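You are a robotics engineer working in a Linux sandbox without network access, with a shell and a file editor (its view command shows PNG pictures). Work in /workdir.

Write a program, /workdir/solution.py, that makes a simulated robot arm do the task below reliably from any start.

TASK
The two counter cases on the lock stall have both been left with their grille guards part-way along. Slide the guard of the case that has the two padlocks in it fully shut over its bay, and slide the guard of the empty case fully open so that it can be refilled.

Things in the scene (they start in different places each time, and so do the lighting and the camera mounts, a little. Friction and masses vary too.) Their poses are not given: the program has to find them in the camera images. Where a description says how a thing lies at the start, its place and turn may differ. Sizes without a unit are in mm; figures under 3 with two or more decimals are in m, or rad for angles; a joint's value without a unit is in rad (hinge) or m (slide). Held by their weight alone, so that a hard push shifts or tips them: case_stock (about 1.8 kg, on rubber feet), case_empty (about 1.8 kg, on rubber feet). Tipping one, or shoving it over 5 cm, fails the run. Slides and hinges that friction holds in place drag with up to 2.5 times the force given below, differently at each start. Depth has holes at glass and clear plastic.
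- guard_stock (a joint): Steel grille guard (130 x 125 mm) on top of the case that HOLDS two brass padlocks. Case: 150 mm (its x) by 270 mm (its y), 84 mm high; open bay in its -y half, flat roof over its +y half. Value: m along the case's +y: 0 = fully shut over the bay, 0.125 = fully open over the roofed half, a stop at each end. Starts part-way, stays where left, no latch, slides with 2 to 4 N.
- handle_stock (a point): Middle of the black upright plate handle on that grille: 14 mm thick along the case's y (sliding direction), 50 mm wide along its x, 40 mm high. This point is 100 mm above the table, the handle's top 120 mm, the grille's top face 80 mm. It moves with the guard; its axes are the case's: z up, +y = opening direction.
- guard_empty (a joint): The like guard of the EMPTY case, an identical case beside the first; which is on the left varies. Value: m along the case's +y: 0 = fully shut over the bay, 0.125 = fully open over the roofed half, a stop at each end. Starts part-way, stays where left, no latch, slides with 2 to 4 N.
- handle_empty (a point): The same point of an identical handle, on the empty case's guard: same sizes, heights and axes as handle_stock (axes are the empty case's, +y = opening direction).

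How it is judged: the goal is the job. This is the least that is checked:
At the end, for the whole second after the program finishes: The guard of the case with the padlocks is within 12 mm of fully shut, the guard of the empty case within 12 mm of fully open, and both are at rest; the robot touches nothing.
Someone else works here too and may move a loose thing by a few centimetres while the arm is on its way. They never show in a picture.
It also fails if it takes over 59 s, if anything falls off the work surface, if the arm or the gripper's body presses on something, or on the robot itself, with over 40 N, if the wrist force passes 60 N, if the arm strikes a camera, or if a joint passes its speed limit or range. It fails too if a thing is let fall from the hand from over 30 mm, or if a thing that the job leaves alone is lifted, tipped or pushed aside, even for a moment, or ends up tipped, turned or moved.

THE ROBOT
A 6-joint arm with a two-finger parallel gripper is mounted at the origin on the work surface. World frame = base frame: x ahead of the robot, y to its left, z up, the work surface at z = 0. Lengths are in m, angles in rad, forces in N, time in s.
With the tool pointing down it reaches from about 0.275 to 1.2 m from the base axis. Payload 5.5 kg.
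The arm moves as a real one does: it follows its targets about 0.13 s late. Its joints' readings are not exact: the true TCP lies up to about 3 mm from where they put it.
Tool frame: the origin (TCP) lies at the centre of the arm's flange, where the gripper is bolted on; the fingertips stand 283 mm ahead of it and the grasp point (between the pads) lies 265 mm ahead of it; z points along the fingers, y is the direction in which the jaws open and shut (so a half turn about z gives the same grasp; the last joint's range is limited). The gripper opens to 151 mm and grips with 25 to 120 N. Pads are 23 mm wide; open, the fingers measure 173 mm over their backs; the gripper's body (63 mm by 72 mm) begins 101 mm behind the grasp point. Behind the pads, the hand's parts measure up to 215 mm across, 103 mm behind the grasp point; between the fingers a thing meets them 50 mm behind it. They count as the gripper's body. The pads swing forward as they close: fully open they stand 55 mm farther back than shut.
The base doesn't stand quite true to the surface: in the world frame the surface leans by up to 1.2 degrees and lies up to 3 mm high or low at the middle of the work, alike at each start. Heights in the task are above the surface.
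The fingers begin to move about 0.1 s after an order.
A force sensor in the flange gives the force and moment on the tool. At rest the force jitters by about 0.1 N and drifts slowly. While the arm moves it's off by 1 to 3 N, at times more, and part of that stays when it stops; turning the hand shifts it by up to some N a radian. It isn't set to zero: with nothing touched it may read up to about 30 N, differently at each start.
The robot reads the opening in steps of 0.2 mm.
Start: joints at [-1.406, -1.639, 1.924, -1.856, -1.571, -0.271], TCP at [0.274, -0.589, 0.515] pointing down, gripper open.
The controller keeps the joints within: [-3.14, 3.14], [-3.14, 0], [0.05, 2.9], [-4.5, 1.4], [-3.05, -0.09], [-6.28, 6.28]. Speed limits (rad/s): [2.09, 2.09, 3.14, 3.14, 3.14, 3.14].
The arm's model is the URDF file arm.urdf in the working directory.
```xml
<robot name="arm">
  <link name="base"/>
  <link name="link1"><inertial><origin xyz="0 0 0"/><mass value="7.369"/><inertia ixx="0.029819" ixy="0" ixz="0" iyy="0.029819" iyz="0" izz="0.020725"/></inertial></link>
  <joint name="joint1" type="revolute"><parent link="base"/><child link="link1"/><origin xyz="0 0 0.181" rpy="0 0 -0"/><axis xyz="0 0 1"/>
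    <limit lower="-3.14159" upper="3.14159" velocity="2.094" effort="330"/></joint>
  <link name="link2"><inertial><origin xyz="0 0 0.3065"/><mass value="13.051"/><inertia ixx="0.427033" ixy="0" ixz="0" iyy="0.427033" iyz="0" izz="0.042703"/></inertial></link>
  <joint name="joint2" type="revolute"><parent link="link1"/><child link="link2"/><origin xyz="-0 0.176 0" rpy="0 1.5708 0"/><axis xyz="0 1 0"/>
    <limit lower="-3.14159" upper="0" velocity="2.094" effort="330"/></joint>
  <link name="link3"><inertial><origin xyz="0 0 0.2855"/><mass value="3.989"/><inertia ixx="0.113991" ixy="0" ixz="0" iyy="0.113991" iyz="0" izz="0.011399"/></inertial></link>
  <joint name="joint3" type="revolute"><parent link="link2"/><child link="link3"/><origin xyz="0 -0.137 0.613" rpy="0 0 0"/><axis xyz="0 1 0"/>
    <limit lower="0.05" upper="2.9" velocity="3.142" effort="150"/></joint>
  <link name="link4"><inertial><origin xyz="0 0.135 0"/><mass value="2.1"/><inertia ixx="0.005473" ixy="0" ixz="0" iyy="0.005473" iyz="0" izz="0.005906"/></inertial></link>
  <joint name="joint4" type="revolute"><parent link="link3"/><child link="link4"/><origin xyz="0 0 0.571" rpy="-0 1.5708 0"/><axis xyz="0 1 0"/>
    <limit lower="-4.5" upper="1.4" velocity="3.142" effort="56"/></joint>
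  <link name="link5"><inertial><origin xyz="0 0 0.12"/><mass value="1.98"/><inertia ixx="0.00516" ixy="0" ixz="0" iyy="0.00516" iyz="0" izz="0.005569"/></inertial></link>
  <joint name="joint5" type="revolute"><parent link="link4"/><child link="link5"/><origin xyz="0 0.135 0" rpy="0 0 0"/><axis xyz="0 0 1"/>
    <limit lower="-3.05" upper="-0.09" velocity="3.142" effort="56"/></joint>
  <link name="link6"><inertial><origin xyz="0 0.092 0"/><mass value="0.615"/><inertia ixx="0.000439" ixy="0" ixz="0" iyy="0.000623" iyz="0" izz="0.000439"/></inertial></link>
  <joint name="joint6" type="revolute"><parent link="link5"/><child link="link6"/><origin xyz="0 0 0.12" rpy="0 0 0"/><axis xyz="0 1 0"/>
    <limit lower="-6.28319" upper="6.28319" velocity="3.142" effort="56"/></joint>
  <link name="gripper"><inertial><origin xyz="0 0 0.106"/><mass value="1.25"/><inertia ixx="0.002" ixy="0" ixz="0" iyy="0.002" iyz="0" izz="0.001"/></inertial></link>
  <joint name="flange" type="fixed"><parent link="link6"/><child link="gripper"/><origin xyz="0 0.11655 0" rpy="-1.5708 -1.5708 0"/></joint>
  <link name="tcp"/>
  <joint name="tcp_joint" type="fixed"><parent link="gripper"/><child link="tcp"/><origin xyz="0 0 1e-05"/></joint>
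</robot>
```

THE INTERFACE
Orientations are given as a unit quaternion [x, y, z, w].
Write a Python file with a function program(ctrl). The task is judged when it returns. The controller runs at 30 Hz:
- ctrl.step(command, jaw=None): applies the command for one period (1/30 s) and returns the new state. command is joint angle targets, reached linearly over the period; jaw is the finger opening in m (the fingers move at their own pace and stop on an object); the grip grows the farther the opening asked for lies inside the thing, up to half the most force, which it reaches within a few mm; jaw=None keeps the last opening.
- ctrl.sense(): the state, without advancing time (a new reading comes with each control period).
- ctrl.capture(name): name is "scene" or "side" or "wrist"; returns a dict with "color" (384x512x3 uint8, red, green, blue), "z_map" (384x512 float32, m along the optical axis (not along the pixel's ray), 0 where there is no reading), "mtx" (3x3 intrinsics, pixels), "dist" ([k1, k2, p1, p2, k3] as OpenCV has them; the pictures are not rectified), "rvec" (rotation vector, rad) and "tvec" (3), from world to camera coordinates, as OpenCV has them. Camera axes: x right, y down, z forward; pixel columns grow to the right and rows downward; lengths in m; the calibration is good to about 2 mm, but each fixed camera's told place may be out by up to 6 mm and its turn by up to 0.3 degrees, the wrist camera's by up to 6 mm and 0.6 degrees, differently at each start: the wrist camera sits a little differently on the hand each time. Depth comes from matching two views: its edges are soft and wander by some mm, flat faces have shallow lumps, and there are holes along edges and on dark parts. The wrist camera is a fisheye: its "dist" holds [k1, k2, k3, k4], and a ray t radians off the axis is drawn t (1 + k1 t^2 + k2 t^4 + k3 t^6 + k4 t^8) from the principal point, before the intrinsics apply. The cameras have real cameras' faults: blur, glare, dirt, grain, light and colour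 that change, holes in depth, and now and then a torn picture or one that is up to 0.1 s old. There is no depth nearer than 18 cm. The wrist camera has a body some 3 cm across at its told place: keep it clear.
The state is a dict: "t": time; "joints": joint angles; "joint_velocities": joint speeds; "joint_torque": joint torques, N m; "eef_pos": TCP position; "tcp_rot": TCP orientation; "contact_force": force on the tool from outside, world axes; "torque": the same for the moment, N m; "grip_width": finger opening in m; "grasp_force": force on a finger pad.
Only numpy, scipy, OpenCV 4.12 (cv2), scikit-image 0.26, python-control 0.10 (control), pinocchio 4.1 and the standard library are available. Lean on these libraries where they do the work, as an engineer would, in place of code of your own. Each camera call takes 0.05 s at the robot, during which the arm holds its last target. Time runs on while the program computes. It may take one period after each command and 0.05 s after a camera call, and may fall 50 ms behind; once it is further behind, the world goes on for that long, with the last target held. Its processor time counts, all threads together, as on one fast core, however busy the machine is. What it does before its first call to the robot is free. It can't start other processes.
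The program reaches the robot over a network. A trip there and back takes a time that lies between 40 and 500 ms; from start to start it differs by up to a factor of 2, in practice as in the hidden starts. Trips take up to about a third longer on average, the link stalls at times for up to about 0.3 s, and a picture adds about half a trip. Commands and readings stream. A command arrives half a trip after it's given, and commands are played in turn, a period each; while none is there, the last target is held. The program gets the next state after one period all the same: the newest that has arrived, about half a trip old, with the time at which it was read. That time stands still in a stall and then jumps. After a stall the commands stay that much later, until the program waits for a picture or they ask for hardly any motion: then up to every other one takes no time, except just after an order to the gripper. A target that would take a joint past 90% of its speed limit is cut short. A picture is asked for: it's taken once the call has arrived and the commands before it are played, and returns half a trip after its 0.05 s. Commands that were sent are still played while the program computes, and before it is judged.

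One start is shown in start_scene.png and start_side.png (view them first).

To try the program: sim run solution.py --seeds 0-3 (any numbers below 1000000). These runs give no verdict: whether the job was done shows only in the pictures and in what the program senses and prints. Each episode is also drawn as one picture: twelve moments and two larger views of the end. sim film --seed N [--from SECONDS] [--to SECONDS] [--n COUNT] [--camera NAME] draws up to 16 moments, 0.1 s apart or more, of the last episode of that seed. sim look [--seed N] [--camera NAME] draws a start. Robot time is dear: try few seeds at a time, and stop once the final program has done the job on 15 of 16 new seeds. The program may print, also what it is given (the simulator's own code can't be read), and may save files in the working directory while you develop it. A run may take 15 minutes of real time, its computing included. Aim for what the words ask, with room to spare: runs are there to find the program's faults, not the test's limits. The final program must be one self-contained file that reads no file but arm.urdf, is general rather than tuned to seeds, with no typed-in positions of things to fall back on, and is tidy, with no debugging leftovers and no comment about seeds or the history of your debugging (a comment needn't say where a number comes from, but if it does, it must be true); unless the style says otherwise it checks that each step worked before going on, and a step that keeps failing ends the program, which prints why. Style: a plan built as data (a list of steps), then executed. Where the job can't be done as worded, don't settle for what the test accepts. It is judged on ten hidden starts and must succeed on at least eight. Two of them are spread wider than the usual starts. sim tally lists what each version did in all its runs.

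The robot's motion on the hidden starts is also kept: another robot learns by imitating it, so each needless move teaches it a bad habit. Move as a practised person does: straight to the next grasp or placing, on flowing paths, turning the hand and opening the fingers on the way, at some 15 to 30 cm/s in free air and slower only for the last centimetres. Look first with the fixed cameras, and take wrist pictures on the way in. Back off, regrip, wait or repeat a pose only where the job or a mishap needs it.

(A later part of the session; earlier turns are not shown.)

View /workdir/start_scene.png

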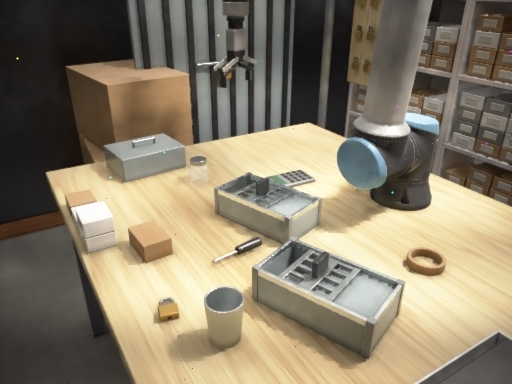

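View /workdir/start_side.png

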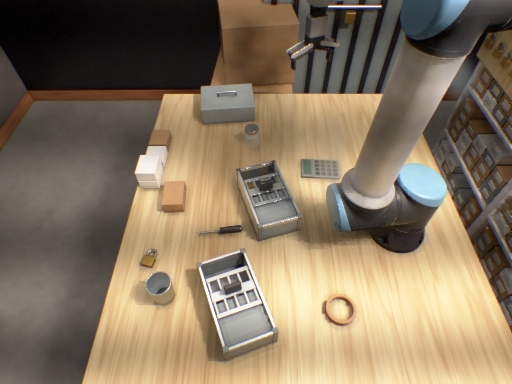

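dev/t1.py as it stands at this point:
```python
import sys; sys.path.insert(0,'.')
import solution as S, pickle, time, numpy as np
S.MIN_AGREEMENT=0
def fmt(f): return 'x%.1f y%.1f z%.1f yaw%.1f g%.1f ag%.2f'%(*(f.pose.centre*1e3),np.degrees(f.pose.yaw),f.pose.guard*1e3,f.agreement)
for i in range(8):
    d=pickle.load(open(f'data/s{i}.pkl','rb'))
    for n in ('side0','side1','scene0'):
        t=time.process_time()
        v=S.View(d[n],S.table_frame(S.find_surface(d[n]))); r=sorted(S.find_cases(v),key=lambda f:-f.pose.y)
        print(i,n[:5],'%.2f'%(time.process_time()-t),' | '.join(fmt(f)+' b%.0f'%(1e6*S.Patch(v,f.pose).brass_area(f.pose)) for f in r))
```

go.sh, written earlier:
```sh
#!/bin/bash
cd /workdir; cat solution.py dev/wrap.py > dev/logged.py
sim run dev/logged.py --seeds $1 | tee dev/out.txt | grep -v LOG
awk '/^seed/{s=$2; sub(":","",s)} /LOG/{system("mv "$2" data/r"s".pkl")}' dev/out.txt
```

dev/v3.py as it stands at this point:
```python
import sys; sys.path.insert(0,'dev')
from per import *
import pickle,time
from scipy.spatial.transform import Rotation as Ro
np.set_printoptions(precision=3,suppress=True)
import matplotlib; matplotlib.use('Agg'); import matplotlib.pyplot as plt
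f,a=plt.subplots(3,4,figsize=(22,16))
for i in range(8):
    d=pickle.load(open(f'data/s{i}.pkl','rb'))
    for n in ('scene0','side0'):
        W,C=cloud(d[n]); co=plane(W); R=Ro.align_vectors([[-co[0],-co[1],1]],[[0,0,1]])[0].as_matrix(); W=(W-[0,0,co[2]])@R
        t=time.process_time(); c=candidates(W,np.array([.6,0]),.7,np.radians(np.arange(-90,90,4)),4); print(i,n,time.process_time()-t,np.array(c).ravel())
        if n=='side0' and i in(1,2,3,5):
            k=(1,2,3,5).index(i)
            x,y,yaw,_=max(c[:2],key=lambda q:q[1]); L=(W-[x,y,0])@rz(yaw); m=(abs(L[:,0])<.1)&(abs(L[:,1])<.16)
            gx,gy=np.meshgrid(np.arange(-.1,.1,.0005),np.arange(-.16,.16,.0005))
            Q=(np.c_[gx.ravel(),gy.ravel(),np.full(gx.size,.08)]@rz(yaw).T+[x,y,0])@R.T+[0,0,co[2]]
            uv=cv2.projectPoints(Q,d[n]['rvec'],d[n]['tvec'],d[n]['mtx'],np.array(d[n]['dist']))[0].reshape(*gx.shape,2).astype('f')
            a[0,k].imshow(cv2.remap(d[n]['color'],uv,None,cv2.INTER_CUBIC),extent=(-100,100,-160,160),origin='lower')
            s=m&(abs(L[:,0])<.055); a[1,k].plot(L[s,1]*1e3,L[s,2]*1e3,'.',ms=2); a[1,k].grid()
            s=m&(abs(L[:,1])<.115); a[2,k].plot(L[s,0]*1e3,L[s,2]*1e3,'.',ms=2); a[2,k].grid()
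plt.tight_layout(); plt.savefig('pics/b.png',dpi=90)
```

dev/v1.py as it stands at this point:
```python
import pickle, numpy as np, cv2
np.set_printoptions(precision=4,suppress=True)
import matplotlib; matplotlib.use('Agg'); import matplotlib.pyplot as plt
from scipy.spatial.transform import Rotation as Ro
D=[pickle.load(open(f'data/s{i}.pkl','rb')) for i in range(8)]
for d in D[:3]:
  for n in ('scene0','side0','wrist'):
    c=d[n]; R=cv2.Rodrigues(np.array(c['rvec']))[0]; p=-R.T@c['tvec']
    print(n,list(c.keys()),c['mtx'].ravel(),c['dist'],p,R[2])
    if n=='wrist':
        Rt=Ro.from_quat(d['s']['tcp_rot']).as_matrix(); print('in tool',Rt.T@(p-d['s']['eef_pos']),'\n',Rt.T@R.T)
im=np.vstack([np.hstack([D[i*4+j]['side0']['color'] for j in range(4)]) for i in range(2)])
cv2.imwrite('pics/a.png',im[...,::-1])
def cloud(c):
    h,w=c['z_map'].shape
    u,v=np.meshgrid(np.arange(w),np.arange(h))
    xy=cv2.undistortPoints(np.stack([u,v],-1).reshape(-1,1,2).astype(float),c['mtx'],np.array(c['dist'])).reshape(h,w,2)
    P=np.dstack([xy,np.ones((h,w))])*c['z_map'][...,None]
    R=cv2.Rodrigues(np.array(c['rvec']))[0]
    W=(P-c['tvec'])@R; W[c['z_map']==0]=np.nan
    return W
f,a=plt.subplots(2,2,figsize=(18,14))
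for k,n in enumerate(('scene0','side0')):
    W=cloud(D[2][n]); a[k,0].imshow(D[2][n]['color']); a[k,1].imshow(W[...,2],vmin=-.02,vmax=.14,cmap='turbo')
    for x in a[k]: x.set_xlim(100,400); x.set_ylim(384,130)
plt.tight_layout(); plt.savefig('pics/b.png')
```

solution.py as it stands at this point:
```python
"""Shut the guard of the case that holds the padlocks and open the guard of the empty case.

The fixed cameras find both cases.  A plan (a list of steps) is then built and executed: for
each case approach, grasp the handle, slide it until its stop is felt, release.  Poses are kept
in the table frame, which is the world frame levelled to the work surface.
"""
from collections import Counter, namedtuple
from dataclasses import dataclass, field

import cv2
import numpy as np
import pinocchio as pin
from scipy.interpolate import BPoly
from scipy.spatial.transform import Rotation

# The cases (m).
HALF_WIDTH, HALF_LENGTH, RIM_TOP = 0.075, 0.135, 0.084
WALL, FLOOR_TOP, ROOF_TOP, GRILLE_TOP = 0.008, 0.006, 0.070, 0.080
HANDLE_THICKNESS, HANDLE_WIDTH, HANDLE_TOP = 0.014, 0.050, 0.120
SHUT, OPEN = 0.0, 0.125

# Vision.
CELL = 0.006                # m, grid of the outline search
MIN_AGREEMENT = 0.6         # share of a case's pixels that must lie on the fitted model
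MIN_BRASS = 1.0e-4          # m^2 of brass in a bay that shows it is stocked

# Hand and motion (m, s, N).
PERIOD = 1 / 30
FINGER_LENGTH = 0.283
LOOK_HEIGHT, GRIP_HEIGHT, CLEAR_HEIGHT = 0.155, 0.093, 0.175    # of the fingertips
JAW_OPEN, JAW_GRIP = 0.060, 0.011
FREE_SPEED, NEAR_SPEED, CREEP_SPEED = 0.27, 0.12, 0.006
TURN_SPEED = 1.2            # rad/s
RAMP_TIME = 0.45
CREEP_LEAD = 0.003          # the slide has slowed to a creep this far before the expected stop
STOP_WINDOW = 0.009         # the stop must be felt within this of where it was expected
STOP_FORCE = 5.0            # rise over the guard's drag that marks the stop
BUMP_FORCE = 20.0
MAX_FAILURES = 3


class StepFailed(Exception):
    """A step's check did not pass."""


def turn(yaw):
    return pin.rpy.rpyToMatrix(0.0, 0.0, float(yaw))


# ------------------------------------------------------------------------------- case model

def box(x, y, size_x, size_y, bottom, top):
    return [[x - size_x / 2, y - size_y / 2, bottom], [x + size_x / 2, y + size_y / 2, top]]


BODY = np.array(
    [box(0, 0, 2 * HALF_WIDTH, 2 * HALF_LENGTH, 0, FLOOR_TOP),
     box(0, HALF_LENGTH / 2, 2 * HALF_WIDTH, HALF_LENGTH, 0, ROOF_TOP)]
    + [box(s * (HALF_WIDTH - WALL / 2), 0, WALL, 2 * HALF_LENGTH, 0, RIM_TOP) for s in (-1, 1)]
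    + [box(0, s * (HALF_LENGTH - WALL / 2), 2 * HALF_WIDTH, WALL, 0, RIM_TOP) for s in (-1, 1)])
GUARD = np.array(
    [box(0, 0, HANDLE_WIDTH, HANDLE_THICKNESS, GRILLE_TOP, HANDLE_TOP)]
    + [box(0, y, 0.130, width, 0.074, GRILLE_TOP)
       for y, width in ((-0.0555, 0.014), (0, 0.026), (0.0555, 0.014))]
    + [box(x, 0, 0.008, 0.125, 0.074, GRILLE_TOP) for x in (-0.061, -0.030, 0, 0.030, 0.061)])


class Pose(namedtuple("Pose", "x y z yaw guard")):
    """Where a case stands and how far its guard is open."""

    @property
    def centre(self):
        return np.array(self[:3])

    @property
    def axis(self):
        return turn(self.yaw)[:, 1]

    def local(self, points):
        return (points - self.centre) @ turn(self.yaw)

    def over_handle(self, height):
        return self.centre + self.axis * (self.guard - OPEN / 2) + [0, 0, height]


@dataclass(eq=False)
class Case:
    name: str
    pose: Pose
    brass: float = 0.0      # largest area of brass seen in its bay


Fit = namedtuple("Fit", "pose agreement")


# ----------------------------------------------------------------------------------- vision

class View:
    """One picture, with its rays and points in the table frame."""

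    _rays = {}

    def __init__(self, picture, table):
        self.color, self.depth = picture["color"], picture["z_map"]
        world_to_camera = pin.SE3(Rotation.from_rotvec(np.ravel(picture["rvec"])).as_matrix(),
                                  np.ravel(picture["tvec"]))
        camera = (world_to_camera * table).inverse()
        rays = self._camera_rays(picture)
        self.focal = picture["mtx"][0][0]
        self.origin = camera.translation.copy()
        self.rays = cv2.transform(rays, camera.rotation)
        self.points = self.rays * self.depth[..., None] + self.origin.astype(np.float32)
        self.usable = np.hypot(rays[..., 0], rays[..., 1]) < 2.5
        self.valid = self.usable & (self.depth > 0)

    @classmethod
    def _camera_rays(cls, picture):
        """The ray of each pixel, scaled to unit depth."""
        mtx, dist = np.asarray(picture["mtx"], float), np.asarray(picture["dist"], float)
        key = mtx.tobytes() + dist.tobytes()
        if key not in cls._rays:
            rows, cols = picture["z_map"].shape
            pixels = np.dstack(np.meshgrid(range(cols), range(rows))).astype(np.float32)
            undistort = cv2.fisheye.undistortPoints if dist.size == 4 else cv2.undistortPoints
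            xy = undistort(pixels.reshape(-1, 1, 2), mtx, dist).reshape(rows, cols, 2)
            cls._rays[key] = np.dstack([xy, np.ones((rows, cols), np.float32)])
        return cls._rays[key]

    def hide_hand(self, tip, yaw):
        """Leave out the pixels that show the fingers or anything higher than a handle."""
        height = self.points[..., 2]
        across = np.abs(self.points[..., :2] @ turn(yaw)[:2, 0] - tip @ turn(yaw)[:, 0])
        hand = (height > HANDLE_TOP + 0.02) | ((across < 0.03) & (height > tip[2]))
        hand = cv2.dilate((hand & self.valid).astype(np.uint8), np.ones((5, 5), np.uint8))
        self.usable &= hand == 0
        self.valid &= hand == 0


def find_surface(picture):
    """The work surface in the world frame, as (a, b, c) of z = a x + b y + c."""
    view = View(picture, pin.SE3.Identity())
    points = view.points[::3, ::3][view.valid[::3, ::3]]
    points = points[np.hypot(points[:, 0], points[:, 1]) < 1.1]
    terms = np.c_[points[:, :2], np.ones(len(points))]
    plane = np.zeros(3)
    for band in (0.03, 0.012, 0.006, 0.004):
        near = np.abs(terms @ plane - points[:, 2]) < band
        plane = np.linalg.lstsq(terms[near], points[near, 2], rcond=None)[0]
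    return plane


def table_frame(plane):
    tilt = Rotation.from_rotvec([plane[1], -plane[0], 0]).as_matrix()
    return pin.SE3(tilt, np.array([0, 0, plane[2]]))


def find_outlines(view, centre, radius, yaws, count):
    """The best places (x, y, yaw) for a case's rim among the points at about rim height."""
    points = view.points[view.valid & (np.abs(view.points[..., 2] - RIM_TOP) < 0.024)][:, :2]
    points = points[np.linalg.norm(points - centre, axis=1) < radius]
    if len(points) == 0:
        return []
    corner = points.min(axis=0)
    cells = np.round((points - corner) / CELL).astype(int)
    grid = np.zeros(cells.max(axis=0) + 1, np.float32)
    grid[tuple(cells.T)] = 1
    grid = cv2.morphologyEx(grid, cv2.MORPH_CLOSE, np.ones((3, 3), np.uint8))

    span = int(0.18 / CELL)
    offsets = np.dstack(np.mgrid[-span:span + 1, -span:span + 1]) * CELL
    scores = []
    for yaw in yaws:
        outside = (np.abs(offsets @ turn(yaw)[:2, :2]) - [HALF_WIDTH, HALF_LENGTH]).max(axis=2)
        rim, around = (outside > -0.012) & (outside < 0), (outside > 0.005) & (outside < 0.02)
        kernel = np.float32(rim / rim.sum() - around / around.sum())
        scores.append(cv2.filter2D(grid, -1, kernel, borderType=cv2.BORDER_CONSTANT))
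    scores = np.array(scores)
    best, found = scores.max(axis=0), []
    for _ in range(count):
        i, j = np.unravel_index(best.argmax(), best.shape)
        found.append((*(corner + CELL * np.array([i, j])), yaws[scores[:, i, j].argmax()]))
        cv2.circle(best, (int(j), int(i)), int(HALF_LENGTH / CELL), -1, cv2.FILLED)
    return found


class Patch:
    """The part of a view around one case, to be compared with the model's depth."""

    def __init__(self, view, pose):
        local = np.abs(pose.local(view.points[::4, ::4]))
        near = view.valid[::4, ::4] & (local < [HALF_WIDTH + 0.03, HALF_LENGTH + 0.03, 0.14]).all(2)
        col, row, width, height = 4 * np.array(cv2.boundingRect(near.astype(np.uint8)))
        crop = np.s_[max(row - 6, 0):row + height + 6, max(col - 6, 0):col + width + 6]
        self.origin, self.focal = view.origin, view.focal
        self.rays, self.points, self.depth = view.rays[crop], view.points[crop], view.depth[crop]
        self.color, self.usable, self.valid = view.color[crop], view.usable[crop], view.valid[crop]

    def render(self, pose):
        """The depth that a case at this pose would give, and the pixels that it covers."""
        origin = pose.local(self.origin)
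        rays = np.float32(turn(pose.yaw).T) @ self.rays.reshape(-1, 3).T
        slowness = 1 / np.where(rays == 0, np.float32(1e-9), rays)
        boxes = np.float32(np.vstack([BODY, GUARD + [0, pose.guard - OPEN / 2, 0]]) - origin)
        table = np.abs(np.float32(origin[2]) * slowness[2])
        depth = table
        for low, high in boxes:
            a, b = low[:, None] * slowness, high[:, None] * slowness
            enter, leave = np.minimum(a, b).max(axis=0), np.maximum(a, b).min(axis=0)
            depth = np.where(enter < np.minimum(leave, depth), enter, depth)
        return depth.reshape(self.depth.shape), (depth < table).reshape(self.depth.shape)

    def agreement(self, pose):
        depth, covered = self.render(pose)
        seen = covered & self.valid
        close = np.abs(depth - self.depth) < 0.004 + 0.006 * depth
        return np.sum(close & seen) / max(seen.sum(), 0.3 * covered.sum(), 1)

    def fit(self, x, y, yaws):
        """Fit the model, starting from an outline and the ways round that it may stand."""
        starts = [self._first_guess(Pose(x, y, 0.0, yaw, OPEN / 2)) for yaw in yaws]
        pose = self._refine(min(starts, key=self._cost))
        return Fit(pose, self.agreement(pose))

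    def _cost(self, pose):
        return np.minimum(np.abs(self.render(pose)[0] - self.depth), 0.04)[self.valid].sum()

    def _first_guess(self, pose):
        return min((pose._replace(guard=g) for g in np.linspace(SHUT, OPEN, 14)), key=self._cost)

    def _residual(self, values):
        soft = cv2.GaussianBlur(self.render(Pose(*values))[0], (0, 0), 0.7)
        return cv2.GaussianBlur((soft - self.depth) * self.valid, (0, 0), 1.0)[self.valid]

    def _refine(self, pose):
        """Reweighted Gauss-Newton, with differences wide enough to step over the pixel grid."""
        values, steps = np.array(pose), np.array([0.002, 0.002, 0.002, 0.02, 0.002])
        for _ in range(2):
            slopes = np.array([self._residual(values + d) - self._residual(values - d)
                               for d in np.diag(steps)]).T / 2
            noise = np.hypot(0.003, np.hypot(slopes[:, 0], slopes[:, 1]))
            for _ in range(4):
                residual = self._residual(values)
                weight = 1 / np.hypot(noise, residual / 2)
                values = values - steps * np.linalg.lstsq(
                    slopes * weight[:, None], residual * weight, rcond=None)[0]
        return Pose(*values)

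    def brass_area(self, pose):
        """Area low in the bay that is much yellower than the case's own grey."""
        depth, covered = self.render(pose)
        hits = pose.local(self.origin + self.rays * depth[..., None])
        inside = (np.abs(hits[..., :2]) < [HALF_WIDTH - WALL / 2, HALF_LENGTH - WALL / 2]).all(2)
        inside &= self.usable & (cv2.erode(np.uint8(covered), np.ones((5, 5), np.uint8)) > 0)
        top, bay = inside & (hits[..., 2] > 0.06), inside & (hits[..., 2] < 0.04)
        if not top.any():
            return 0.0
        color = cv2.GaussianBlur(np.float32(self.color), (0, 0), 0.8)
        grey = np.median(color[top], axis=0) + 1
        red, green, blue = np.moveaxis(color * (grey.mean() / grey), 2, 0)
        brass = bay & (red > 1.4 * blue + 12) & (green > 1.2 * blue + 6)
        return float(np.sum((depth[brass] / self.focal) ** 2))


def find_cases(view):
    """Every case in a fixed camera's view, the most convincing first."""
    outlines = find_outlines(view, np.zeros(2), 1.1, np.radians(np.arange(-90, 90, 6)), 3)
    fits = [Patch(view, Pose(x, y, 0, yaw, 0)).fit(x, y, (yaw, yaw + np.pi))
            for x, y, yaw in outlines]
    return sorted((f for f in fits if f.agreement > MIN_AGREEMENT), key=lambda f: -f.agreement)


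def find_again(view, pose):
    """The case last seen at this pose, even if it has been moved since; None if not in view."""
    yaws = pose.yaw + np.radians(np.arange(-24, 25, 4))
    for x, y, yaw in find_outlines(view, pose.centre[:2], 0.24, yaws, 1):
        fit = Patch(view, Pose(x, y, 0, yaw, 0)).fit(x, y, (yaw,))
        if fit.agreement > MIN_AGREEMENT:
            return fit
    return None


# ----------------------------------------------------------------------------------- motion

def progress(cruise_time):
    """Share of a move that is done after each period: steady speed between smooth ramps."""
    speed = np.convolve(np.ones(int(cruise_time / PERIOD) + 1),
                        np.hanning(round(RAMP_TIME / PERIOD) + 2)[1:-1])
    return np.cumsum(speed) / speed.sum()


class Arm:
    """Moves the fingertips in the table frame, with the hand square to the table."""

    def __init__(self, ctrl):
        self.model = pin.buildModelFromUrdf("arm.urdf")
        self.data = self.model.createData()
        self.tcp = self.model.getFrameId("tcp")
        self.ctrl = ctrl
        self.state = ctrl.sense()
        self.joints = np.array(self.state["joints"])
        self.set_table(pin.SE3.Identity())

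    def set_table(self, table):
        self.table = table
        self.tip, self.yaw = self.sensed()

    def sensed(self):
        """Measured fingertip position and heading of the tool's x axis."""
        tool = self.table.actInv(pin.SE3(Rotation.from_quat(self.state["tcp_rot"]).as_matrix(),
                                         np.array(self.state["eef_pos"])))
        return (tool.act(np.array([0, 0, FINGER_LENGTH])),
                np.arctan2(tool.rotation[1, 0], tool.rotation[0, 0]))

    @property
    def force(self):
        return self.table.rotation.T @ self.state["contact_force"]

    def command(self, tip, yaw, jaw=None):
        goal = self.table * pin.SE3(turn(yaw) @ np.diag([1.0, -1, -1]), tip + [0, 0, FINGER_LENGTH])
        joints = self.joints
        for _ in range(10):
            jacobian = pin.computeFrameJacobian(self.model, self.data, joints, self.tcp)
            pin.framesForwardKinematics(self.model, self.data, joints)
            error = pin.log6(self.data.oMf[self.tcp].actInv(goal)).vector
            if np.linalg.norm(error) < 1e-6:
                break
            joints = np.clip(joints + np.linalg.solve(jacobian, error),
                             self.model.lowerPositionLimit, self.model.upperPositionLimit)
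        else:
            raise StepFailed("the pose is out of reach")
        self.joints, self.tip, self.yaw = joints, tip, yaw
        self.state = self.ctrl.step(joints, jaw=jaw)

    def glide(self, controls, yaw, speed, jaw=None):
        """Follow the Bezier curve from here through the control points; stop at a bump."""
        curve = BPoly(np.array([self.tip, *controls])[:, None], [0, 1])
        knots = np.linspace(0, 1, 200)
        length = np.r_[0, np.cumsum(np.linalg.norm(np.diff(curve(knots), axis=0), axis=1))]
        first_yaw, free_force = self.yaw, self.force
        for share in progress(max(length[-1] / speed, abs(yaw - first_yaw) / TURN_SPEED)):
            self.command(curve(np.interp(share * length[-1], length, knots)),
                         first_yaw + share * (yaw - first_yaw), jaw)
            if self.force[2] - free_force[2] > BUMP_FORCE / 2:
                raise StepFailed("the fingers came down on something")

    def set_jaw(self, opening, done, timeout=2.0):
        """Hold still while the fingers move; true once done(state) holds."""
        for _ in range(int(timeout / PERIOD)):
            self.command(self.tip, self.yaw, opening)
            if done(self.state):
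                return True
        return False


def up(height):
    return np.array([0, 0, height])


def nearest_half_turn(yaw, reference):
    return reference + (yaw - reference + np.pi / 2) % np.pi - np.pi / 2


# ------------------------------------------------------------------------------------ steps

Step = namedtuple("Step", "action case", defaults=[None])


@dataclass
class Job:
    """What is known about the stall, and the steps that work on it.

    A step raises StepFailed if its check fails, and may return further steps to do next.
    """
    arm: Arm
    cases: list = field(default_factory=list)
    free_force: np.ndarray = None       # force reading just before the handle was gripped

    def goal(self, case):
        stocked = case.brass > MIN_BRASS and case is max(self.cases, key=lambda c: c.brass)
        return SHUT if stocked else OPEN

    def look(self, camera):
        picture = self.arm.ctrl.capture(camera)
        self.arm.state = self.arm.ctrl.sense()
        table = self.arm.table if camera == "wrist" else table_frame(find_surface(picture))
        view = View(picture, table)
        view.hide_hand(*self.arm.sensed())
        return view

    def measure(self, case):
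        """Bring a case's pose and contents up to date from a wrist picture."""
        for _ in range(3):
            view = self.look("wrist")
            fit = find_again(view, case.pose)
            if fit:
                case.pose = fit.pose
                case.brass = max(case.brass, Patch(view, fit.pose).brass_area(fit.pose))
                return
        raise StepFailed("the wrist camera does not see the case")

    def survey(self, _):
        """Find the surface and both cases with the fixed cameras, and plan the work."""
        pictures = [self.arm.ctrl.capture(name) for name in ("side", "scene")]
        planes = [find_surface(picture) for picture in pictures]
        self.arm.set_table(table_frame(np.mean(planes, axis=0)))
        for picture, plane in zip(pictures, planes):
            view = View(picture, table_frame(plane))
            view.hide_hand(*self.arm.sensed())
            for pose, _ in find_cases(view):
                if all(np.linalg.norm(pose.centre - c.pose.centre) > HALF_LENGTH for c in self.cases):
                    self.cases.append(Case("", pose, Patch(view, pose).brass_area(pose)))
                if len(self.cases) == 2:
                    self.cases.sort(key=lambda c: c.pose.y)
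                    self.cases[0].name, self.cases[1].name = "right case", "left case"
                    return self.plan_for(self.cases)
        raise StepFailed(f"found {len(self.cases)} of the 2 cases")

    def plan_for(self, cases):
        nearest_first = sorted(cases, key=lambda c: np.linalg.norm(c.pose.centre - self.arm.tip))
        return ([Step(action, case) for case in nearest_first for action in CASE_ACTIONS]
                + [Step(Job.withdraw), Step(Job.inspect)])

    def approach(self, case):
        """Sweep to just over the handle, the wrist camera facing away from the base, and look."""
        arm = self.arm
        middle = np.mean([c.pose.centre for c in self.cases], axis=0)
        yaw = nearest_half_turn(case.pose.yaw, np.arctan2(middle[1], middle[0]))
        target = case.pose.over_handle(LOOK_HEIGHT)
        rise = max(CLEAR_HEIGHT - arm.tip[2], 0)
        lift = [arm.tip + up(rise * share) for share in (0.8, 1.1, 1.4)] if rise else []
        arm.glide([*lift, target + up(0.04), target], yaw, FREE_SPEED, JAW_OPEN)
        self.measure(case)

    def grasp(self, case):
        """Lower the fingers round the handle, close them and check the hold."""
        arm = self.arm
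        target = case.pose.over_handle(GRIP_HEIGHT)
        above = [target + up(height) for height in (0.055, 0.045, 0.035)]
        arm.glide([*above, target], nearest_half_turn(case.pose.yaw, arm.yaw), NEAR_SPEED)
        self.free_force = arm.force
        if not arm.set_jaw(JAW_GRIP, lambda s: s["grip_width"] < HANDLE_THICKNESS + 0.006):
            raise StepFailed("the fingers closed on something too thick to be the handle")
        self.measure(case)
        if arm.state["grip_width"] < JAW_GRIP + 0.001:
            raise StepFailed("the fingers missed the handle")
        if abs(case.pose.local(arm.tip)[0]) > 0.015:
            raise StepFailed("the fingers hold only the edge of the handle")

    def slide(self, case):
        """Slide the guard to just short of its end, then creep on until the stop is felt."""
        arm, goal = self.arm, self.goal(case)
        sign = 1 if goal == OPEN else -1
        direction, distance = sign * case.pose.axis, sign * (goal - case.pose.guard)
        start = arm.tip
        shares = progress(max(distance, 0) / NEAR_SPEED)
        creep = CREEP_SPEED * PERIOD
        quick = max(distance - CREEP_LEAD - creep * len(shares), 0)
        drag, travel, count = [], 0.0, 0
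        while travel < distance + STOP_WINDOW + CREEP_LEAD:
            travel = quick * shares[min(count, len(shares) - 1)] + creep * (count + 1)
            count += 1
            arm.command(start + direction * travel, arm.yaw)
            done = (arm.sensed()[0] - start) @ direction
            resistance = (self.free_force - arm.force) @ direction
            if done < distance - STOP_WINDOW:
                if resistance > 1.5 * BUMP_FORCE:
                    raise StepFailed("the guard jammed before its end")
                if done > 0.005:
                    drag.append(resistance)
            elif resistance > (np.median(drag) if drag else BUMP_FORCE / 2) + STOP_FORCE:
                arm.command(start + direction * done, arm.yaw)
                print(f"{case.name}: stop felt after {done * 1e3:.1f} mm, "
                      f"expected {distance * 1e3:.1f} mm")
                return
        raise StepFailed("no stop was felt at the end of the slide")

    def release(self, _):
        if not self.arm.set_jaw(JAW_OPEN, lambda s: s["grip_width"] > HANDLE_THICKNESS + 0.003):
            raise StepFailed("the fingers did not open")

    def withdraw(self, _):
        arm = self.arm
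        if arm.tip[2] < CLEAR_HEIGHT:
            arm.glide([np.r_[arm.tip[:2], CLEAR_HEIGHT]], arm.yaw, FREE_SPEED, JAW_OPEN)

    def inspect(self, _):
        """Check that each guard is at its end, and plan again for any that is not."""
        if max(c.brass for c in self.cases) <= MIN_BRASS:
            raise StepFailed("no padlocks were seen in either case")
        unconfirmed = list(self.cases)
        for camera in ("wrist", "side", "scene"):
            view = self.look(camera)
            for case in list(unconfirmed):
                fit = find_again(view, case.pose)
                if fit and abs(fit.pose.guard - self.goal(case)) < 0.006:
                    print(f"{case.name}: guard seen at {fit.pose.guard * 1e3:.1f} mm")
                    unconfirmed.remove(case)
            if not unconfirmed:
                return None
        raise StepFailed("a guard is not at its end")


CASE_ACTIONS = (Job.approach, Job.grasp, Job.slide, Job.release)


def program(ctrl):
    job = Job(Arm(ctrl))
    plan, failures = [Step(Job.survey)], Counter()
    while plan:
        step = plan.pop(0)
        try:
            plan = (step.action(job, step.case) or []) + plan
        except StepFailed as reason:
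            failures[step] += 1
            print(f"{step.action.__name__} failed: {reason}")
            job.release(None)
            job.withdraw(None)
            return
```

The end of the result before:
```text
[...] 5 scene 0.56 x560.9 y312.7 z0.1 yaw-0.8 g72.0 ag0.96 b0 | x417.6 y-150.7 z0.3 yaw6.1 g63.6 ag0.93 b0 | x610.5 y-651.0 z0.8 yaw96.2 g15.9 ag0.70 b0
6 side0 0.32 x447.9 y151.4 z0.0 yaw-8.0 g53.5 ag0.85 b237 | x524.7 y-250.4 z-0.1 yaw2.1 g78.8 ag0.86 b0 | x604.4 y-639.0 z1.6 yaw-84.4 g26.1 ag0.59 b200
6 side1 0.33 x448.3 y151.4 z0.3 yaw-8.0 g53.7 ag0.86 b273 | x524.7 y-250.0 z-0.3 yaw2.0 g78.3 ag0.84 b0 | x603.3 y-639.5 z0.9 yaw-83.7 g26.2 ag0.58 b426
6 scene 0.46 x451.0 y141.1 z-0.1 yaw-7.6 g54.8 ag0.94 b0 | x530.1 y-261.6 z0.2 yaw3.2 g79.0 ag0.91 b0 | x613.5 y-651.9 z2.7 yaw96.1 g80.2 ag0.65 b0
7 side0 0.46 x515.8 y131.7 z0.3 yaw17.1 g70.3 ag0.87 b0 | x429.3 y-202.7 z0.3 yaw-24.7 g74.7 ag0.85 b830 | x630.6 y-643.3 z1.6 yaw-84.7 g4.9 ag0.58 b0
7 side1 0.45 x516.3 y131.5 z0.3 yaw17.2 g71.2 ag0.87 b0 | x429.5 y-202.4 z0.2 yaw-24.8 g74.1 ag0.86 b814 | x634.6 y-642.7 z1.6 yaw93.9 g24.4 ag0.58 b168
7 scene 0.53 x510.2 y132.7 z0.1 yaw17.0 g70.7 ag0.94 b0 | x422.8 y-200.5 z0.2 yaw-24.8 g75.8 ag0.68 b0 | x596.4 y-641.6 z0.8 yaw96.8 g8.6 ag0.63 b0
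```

```bash
cd /workdir; python - <<'E'
s=open('solution.py').read()
s=s.replace('''        depth, covered = self.render(pose)
        seen = covered & self.valid
        close = np.abs(depth - self.depth) < 0.004 + 0.006 * depth
        return np.sum(close & seen) / max(seen.sum(), 0.3 * covered.sum(), 1)
''','''        """Share of the case's pixels that lie on the model; zero if its bay is not hollow."""
        depth, covered = self.render(pose)
        seen = covered & self.valid
        bay = seen & (self.origin[2] + self.rays[..., 2] * depth < 0.05)
        bay &= (np.abs(pose.local(self.points)[..., :2]) < [HALF_WIDTH - WALL / 2, HALF_LENGTH - WALL / 2]).all(2)
        if bay.sum() > 10 and np.mean(self.points[bay, 2] < ROOF_TOP) < 0.4:
            return 0.0
        close = np.abs(depth - self.depth) < 0.004 + 0.006 * depth
        return np.sum(close & seen) / max(seen.sum(), 0.3 * covered.sum(), 1)
''')
open('solution.py','w').write(s)
E
OMP_NUM_THREADS=1 python dev/t1.py | grep -o 'ag[0-9.]*' | paste - - - - - - - - -; dev/go.sh 3; ls pics
```

```text
ag0.85	ag0.89	ag0.86	ag0.88	ag0.59	ag0.92	ag0.87	ag0.70	ag0.88
ag0.86	ag0.33	ag0.89	ag0.88	ag0.33	ag0.96	ag0.91	ag0.63	ag0.84
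ag0.91	ag0.35	ag0.84	ag0.90	ag0.52	ag0.95	ag0.84	ag0.66	ag0.88
ag0.90	ag0.62	ag0.87	ag0.89	ag0.60	ag0.95	ag0.84	ag0.63	ag0.83
ag0.89	ag0.56	ag0.83	ag0.90	ag0.57	ag0.95	ag0.87	ag0.56	ag0.87
ag0.87	ag0.57	ag0.86	ag0.88	ag0.58	ag0.96	ag0.93	ag0.70	ag0.85
ag0.86	ag0.59	ag0.86	ag0.84	ag0.58	ag0.94	ag0.91	ag0.65	ag0.87
ag0.85	ag0.58	ag0.87	ag0.86	ag0.58	ag0.94	ag0.68	ag0.63	
seed 3: ran (18.53 s, 0.78 s of it while the program computed)
  peaks (forces smoothed over 0.04 s; joint_speed as a share of its limit): {'wrist_N': 35.16, 'joint_speed': 0.25}
  printed:
      survey x512.5 y-275.1 z0.1 yaw-17.9 g70.0 ag0.88 | x544.1 y257.8 z0.1 yaw-3.6 g72.3 ag0.88 | x634.6 y-642.5 z2.8 yaw96.0 g26.2 ag0.61
         brass 0
         brass 0
      t3.09 wrist x512.8 y-278.9 z0.0 yaw-19.0 g70.5 ag0.87 cpu0.07
         brass 2492
      t5.03 wrist x512.3 y-279.0 z0.1 yaw-19.0 g71.1 ag0.87 cpu0.15
         brass 2332
    right case: stop felt after 72.3 mm, expected 71.1 mm
      t11.03 wrist x544.9 y256.9 z1.4 yaw-4.4 g72.8 ag0.95 cpu0.10
         brass 0
      t12.99 wrist x544.4 y256.4 z1.2 yaw-4.5 g74.5 ag0.95 cpu0.14
         brass 0
    left case: stop felt after 51.2 mm, expected 50.5 mm
      t16.36 wrist None cpu0.00
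      t16.36 wrist x544.1 y257.6 z0.8 yaw-4.5 g125.0 ag0.96 cpu0.10
    left case: guard seen at 125.0 mm
      t16.73 side None cpu0.05
      t17.08 scene x510.2 y-280.2 z-0.0 yaw-18.3 g1.9 ag0.86 cpu0.06
    right case: guard seen at 1.9 mm
seed 3 drawn, picture: /workdir/pics/film_9_3.png
1 run
a.png
b.png
film_9_3.png
look_1.png
look_2.png
look_3.png
look_4.png
```

View /workdir/pics/film_9_3.png

```bash
cd /workdir; cat > dev/pl.py <<'E'
import sys,pickle,numpy as np,cv2,pinocchio as pin
import matplotlib; matplotlib.use('Agg'); import matplotlib.pyplot as plt
m=pin.buildModelFromUrdf('arm.urdf'); d=m.createData()
L,P,E=pickle.load(open(f'data/r{sys.argv[1]}.pkl','rb'))
t=np.array([l[2]['t'] for l in L]); g=lambda k:np.array([l[2][k] for l in L])
f,a=plt.subplots(4,1,figsize=(20,13),sharex=True)
F=g('contact_force'); a[0].plot(t,F-F[0],'.-'); p=g('eef_pos')
ok=np.diff(t)>0; a[1].plot(t[1:][ok],np.linalg.norm(np.diff(p,axis=0),axis=1)[ok]/np.diff(t)[ok],'.-')
a[2].plot(t,p[:,2]-.283,'.-'); a[3].plot(t,g('grip_width')*1e3,'.-',t,g('grasp_force'),'.-',t,[l[1]*1e3 if l[1] else np.nan for l in L]); a[3].set_ylim(0,80)
for x in a:x.grid()
plt.tight_layout(); plt.savefig('pics/b.png',dpi=90)
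W=[p for p in P if p[0]=='wrist'][:4]
cv2.imwrite('pics/a.png',np.vstack([np.hstack([w[1]['color'][...,::-1] for w in W]),np.hstack([cv2.applyColorMap(np.uint8(np.clip((w[1]['z_map']-.15)/.3,0,1)*255),cv2.COLORMAP_TURBO) for w in W])]))
E
python dev/pl.py 3
```

View /workdir/pics/b.png

View /workdir/pics/a.png

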